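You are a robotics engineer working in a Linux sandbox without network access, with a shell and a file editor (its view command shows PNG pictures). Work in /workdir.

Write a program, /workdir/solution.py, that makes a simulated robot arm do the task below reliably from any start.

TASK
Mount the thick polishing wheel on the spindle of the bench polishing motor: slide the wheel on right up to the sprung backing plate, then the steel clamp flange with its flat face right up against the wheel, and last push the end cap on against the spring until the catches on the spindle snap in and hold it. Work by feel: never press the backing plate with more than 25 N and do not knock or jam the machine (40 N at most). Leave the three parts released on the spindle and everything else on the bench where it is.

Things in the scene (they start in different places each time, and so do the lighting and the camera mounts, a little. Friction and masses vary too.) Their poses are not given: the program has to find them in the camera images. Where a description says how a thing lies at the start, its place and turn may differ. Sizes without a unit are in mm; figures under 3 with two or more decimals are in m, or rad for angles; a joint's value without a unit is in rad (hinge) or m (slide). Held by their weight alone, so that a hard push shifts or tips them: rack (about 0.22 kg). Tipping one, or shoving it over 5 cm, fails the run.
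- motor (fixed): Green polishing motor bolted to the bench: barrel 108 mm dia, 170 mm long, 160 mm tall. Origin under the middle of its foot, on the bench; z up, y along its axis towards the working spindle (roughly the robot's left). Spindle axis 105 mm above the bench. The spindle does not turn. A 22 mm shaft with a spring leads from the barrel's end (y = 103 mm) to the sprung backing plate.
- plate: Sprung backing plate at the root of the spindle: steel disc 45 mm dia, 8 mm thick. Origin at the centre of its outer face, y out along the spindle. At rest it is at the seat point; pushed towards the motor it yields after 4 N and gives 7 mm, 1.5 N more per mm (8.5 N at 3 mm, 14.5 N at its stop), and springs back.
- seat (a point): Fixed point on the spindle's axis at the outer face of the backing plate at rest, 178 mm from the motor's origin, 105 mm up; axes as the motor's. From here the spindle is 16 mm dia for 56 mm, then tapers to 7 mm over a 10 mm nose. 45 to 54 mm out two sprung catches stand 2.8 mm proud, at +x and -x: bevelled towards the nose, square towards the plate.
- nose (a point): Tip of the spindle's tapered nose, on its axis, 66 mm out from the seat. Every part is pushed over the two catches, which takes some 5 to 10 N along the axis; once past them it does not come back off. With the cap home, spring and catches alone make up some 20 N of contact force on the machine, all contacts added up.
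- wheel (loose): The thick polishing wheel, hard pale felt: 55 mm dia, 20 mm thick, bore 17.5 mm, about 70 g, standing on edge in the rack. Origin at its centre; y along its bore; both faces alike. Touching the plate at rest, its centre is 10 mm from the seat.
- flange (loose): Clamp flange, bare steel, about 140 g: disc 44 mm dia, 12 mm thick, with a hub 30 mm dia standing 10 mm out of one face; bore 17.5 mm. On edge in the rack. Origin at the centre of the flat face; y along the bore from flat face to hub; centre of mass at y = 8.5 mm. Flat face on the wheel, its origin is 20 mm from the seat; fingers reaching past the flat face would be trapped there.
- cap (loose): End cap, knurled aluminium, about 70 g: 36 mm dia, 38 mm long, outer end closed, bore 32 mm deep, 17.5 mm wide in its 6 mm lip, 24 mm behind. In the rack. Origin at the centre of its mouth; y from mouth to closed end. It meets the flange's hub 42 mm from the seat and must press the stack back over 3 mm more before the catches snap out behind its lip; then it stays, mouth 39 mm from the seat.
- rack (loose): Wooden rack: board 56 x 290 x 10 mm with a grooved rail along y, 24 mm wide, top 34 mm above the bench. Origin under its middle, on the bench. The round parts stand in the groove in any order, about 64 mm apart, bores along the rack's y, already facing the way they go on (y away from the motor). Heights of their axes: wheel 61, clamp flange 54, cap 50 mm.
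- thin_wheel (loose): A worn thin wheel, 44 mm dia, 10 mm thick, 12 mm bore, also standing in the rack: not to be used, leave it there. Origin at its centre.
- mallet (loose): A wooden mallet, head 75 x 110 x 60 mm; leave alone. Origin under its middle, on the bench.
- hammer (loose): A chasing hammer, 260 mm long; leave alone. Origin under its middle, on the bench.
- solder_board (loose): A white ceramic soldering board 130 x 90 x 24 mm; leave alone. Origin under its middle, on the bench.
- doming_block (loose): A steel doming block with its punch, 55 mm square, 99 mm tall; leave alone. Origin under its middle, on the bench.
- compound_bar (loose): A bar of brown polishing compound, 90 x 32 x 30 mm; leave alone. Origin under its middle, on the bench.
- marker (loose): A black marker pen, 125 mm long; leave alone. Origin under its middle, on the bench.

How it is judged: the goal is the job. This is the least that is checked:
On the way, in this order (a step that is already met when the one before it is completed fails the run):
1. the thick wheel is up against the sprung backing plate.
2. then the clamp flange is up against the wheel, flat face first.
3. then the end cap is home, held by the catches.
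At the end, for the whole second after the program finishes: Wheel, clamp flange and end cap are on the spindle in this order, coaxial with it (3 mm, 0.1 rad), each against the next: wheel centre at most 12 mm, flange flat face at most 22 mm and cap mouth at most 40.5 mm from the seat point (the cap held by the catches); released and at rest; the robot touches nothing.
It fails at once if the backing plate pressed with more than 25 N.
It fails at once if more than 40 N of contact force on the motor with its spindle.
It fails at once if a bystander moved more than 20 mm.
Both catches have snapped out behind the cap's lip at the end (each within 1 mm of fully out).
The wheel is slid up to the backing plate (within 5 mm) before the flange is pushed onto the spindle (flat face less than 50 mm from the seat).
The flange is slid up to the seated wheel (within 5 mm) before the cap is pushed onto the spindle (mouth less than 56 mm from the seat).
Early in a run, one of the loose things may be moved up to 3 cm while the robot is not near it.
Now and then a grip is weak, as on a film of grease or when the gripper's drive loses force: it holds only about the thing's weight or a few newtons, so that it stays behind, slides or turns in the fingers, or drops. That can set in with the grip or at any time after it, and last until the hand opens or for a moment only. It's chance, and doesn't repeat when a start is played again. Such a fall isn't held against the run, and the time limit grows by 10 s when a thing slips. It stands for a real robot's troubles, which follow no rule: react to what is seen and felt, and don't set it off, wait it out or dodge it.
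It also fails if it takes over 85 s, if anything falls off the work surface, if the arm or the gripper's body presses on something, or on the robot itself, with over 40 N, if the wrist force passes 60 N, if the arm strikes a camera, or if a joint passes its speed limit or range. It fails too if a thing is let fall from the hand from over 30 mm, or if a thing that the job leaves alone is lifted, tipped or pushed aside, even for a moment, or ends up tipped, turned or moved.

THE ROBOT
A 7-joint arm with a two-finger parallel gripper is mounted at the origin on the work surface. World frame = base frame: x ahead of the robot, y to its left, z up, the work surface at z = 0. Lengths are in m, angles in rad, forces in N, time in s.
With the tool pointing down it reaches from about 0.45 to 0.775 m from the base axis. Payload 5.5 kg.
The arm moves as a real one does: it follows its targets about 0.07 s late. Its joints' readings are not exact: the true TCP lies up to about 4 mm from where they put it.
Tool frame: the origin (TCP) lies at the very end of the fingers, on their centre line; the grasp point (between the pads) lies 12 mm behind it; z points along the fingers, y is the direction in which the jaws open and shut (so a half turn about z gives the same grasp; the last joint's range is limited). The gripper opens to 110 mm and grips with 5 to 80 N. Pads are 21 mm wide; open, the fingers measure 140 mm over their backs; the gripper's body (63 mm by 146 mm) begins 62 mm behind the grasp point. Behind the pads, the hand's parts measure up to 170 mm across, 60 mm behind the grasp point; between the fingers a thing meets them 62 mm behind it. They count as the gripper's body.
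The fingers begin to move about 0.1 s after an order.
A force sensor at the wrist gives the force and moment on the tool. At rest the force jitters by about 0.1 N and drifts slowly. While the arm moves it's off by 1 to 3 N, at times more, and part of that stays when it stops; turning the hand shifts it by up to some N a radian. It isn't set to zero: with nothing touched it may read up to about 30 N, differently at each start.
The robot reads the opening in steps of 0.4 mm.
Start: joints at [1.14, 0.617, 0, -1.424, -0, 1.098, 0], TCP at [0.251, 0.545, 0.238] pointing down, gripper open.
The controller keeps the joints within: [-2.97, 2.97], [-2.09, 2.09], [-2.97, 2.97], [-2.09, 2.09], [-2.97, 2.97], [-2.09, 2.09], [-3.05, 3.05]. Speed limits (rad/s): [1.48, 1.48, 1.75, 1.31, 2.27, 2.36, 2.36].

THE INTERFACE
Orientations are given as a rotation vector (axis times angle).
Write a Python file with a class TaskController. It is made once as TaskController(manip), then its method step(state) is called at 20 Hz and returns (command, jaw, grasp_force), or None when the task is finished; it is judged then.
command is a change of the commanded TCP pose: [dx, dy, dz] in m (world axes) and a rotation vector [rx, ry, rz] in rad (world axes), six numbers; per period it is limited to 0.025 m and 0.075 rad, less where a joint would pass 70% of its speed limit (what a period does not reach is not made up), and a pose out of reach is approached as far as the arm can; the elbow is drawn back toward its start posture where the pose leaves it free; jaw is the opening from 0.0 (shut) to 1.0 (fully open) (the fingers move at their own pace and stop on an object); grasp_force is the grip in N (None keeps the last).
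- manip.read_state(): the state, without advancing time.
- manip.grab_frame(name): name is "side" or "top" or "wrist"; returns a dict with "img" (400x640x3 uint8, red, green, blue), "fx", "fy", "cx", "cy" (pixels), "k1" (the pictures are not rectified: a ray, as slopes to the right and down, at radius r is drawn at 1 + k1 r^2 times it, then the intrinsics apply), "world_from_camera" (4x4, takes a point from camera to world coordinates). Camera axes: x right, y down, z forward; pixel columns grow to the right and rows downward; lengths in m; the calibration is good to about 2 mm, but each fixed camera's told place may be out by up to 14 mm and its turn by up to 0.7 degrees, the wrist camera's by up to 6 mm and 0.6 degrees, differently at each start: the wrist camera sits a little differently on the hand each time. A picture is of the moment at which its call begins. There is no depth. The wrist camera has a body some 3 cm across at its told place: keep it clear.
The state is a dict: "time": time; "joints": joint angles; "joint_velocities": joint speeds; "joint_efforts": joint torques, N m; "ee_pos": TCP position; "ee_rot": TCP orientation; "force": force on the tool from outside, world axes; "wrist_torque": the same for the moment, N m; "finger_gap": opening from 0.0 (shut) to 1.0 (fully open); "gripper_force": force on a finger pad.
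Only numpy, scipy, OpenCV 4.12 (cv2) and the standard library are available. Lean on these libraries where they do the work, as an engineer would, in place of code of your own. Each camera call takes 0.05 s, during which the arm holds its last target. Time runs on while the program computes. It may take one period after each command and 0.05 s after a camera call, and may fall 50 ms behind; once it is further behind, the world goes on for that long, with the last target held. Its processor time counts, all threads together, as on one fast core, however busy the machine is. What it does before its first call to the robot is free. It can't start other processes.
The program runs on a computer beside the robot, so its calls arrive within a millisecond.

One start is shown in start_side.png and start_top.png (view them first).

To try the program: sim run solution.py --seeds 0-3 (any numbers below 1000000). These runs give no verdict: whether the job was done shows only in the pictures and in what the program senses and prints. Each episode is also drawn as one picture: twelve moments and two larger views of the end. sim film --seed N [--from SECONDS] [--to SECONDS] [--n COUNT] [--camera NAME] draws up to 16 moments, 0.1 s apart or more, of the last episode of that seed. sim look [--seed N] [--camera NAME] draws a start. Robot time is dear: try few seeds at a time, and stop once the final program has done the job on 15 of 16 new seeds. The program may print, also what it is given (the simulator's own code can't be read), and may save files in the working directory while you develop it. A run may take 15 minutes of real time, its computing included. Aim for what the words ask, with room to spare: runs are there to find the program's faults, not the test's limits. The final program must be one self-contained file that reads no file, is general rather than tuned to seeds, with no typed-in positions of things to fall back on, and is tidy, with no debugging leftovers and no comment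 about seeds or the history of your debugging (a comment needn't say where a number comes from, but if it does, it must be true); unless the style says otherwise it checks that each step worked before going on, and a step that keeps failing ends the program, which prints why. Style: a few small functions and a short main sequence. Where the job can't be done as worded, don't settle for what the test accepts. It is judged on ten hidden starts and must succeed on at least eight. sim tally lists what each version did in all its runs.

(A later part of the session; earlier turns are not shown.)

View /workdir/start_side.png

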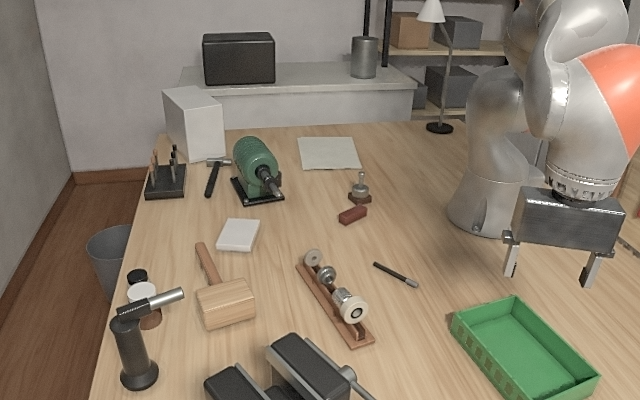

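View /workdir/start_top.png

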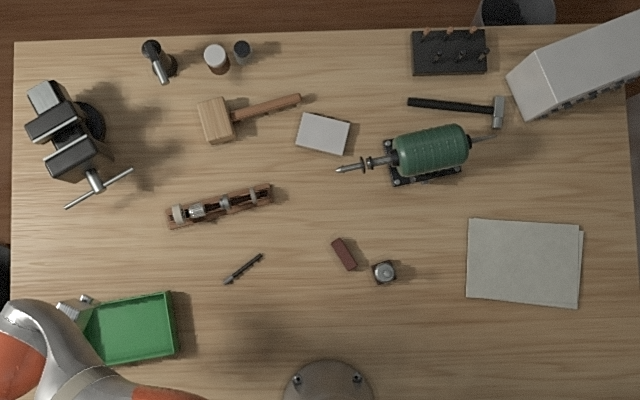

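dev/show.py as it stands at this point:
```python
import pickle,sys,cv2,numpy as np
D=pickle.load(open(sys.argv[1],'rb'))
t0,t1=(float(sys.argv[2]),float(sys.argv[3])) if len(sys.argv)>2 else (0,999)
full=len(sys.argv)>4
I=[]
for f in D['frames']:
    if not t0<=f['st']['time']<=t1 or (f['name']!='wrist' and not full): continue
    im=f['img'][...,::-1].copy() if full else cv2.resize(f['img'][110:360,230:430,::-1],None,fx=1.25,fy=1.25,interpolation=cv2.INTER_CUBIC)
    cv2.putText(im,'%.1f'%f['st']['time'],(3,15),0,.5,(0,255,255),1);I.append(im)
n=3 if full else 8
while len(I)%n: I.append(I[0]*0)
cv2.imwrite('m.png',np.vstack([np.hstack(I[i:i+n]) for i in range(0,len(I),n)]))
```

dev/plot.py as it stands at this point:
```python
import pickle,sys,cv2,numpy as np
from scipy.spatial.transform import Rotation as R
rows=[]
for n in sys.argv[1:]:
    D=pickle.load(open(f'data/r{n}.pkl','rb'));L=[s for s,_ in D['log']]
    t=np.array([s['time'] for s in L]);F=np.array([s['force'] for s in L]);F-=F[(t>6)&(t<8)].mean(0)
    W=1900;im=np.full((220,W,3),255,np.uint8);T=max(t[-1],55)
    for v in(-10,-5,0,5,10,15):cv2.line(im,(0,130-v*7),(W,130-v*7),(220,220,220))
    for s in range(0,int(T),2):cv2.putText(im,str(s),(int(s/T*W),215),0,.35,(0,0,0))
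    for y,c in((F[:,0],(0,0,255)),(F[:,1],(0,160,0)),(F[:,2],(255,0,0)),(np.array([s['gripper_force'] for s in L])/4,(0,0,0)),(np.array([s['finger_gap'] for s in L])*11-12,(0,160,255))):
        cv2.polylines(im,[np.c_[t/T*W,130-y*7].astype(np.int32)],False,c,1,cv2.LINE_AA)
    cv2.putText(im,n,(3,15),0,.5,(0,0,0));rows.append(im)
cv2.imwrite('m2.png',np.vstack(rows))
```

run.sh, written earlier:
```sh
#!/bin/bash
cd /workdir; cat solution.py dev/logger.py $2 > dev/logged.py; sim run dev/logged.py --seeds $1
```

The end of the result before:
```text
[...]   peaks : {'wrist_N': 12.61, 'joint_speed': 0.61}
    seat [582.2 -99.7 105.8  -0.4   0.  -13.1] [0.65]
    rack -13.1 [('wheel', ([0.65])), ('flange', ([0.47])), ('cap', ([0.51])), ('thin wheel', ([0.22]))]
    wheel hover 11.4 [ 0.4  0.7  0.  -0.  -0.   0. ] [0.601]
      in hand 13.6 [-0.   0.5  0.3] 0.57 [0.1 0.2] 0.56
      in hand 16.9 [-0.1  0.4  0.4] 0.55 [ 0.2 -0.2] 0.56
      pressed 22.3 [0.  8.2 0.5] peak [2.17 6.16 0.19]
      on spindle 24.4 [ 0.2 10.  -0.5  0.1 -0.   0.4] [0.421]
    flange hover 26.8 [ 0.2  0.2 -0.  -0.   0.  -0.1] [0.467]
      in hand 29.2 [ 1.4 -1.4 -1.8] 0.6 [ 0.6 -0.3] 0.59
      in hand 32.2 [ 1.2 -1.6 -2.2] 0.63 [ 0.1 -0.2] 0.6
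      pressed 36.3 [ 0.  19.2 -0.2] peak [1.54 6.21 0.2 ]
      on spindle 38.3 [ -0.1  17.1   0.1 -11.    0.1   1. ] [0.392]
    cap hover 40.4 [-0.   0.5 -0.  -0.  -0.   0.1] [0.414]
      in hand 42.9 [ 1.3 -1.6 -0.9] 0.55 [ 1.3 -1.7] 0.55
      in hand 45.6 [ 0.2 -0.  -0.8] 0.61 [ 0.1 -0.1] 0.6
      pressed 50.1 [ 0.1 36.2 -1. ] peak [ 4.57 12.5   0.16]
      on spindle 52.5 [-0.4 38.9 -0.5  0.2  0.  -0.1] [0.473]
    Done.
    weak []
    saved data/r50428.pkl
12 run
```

```bash
cd /workdir; python3 dev/show.py data/r95174.pkl 44.5 58; cp m.png a.png; python3 dev/show.py data/r66786.pkl 46.3 60; cp m.png b.png;  python3 dev/show.py data/r56353.pkl 44.3 60; python3 -c "
import cv2,numpy as np
cv2.imwrite('m.png',np.vstack([cv2.imread(x) for x in('a.png','b.png','m.png')]))"; python3 dev/plot.py 95174 66786 56353
```

View /workdir/m.png

View /workdir/m2.png

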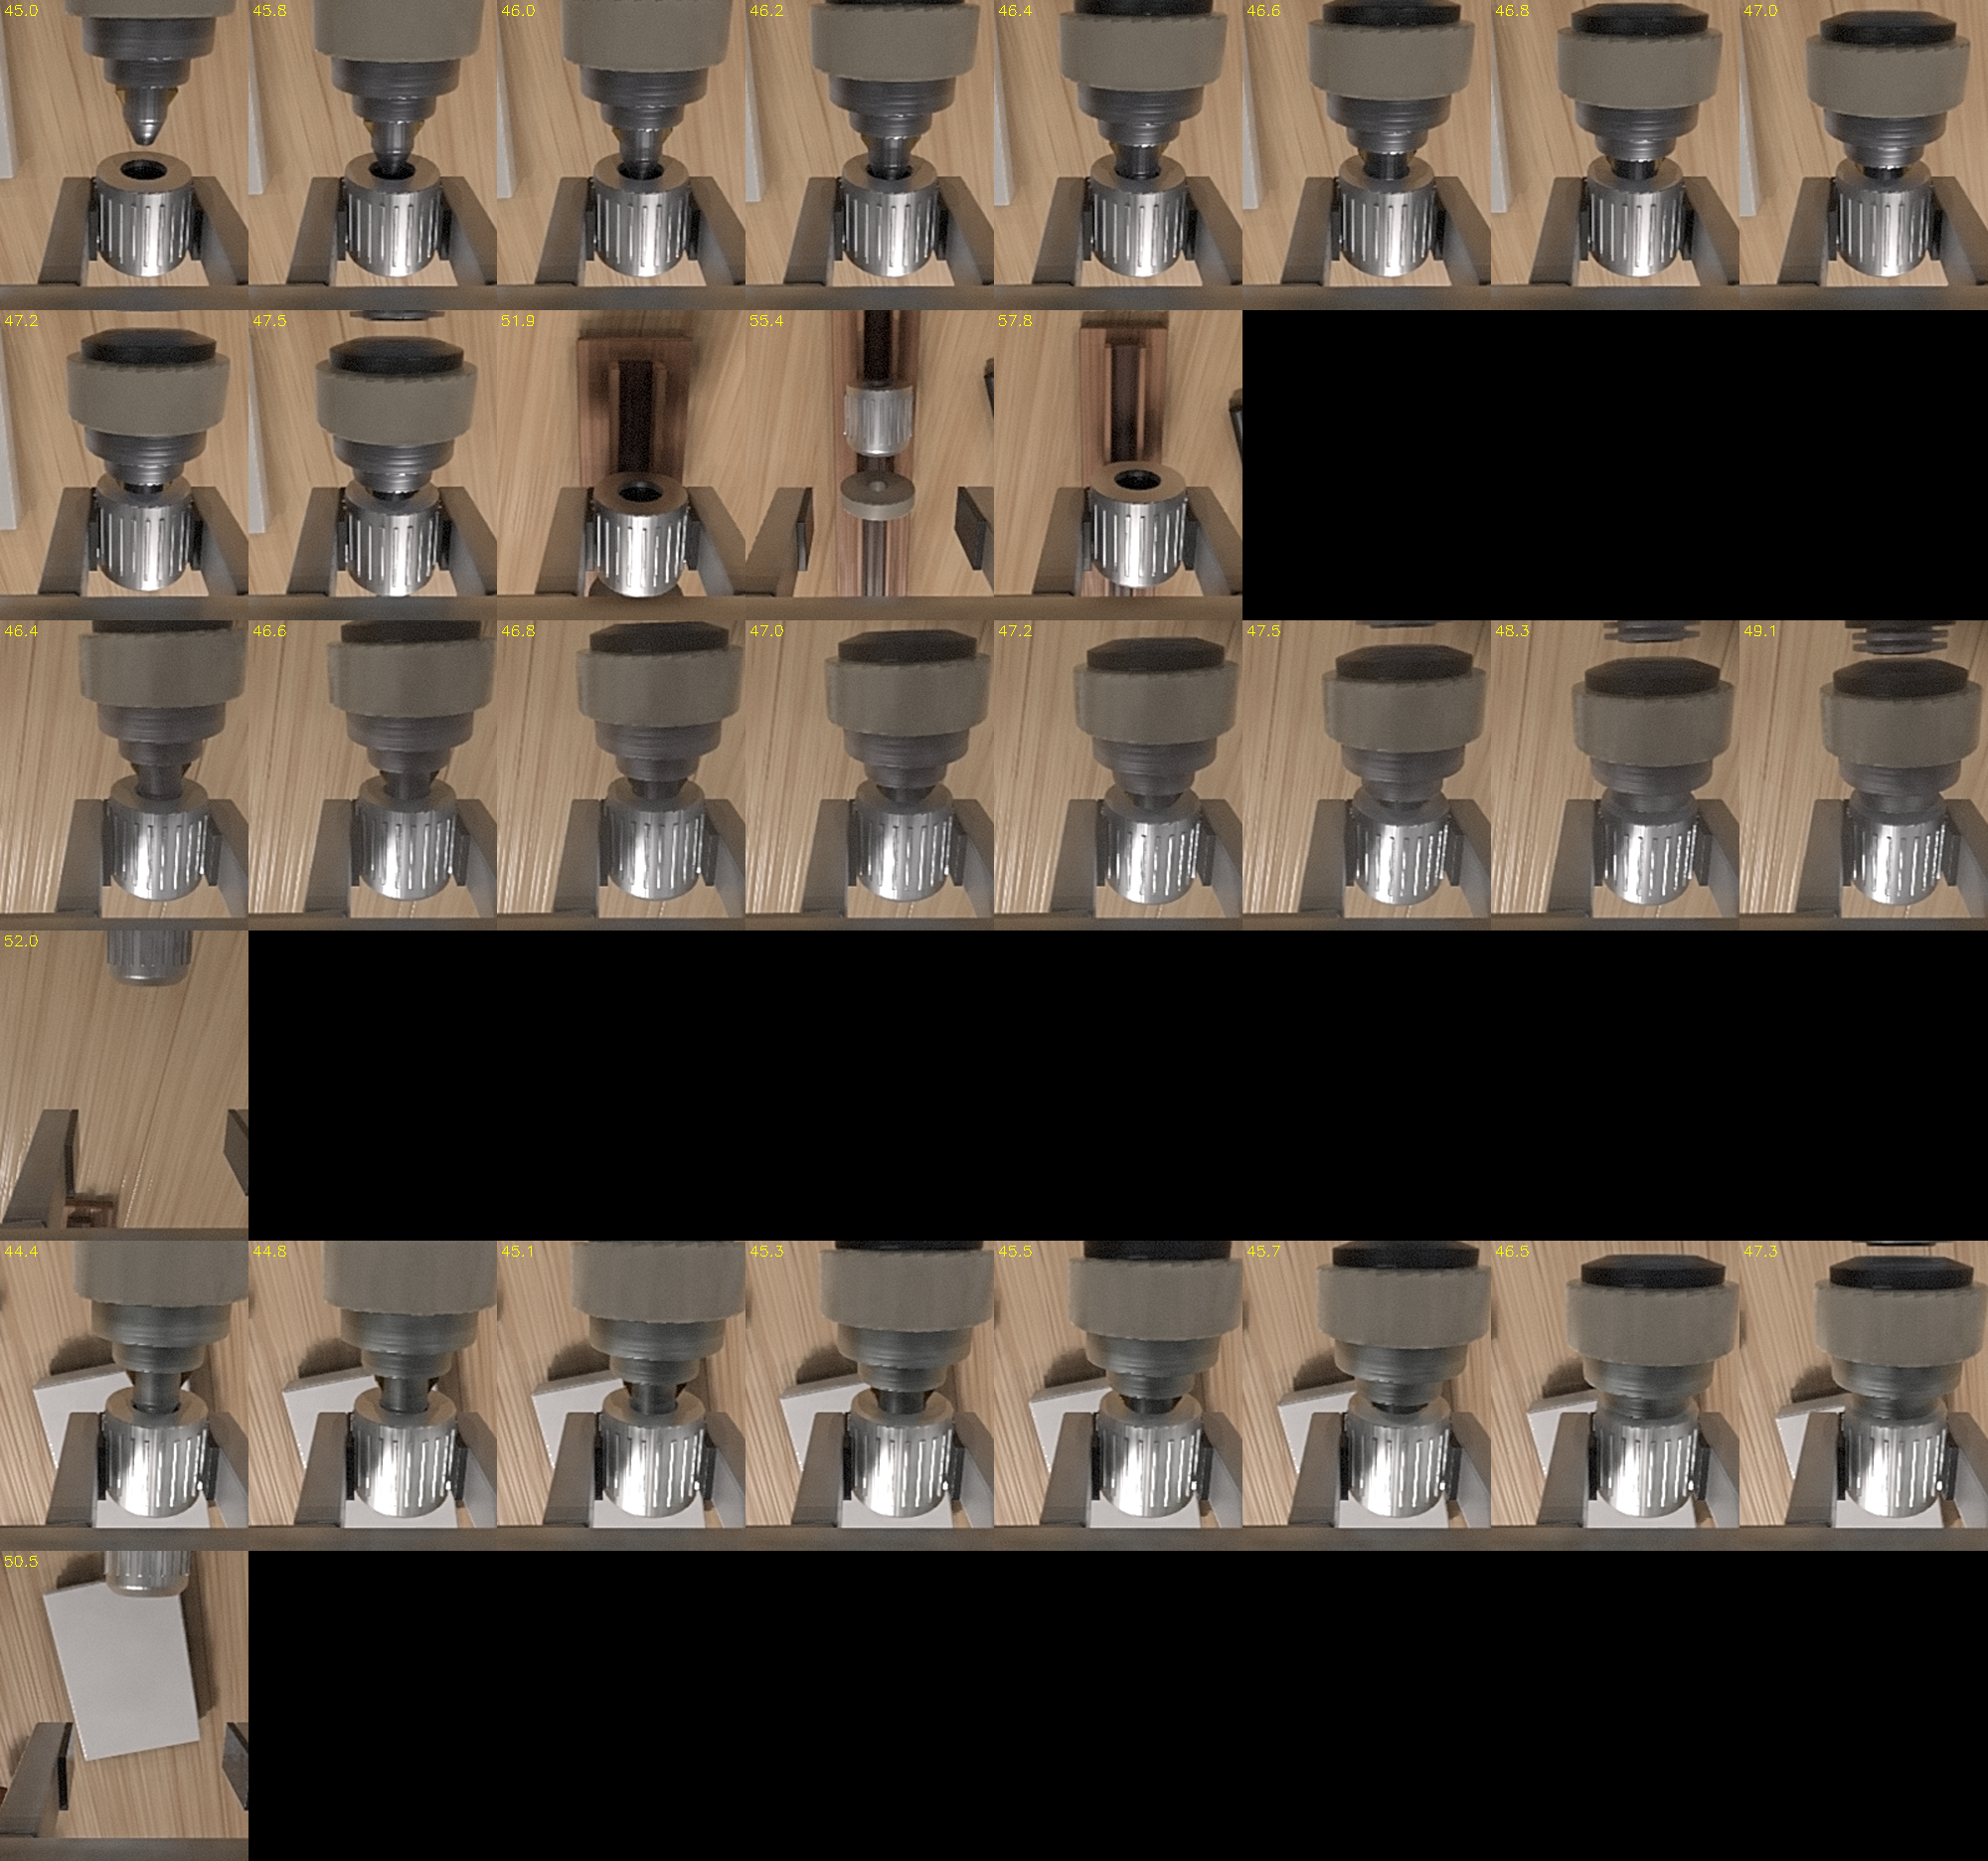

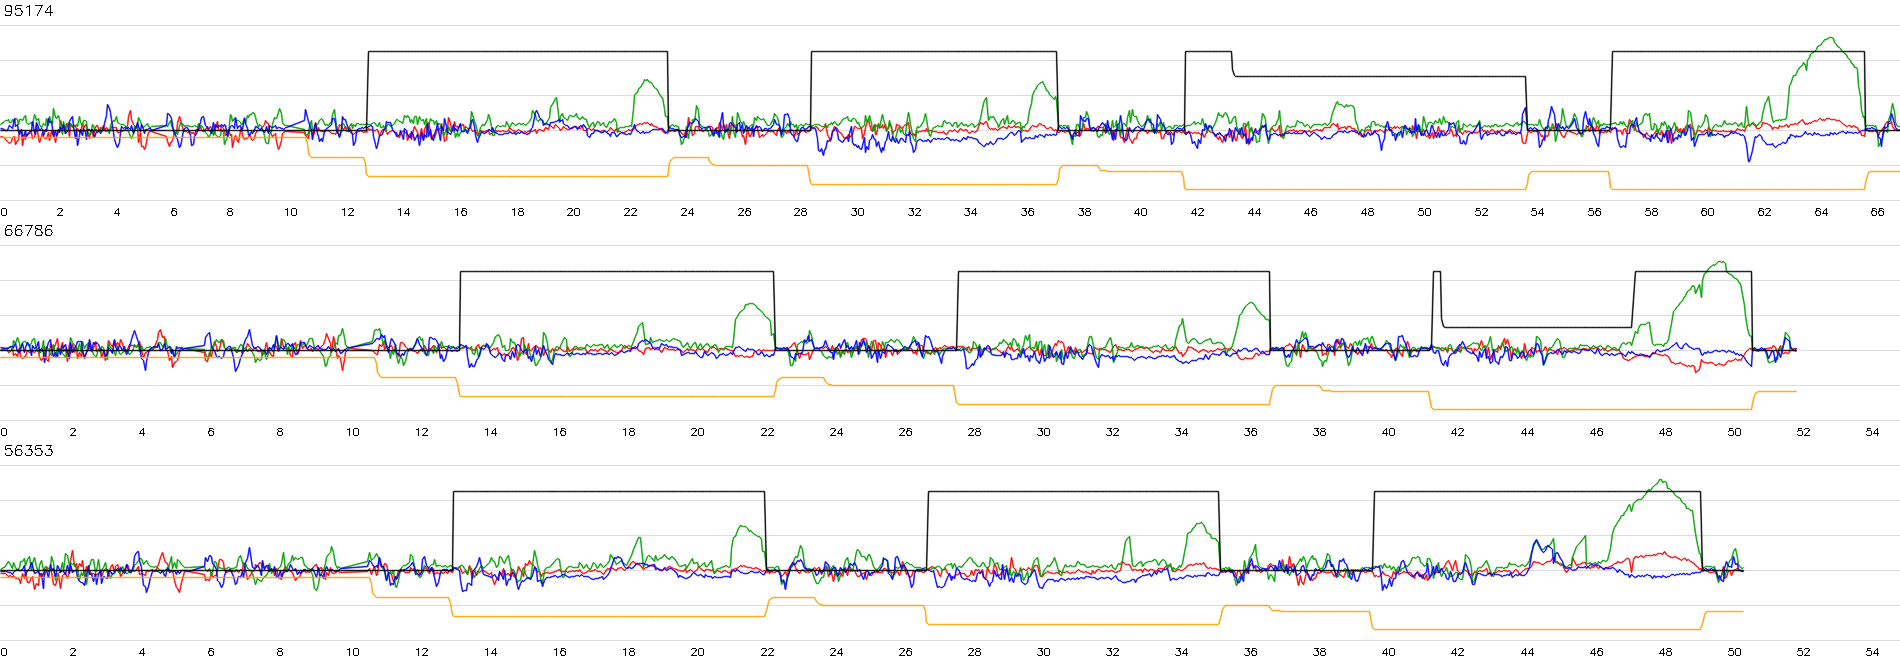

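```bash
cd /workdir; cat > dev/inj_dropall.py <<'E'

def job(robot):
    seat = yield from find_spindle(robot)
    places = yield from survey_rack(robot, [WHEEL, FLANGE, CAP, THIN_WHEEL], seat[2, 3] - SPINDLE_HEIGHT)
    rng = np.random.default_rng(int(seat[0, 3] * 1e4))
    for part, frac in zip((WHEEL, FLANGE, CAP), rng.permutation([0.7, 0.83, 0.97])):
        yield from pick(robot, part, places)
        a = robot.target[:3, 3].copy(); goal = seat @ pose([0, 0.105, 0.013]) @ inv(robot.held)
        try:
            for c in robot.glide(goal, 0.25):
                if norm(robot.target[:3, 3] - a) > frac * norm(goal[:3, 3] - a) and robot.held_gap:
                    robot.opening = part.diameter + 0.5 * MM; robot.held_gap = 0; print('drop', part.name, robot.state['time'], robot.target[:3, 3]); T = robot.target; k = 0
                if not robot.held_gap:
                    k += 1
                    if k > 4: break
                yield c
        except Lost: pass
        yield from robot.jaws(FULL_OPENING)
        yield from robot.glide(raised(robot.target, 0.2))
        for x in (0.04, -0.04):
            yield from robot.move(raised(robot.target if 0 else T, 0.2) @ pose([0.02, x, 0]))
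            robot.view()
E
./run.sh 22-24 dev/inj_dropall.py | grep "seed\|drop\|saved\|Error" | tee o.txt; python3 - <<'E'
import pickle,cv2,numpy as np,re
rows=[]
for n in re.findall(r'data/r\d+.pkl',open('/workdir/o.txt').read()):
    F=[f for f in pickle.load(open('/workdir/'+n,'rb'))['frames'] if f['name']=='wrist' and abs(f['st']['ee_pos'][2]-.2)<.002]
    rows.append(np.hstack([f['img'][...,::-1] for f in F[1::2]]))
cv2.imwrite('/workdir/m.png',np.vstack(rows))
E
```

View /workdir/m.png

```text
seed 22: ran (40.48 s, 0.78 s of it while the program computed)
    drop wheel 15.5833 [0.556 0.032 0.106]
    drop flange 25.1333 [ 0.564 -0.064  0.105]
    drop cap 35.3333 [0.556 0.008 0.107]
    saved data/r75994.pkl
seed 23: ran (38.31 s, 0.86 s of it while the program computed)
    drop wheel 14.9583 [0.609 0.084 0.105]
    drop flange 24.5083 [0.599 0.161 0.105]
    drop cap 33.9083 [0.629 0.076 0.105]
    saved data/r89485.pkl
seed 24: ran (40.05 s, 0.85 s of it while the program computed)
    drop wheel 15.3 [ 0.586 -0.024  0.105]
    drop flange 25.1 [ 0.597 -0.082  0.104]
    drop cap 34.9 [ 0.597 -0.015  0.106]
    saved data/r40077.pkl
seed 22 drawn, picture: /workdir/pics/film_30_22.png
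seed 23 drawn, picture: /workdir/pics/film_30_23.png
seed 24 drawn, picture: /workdir/pics/film_30_24.png
```

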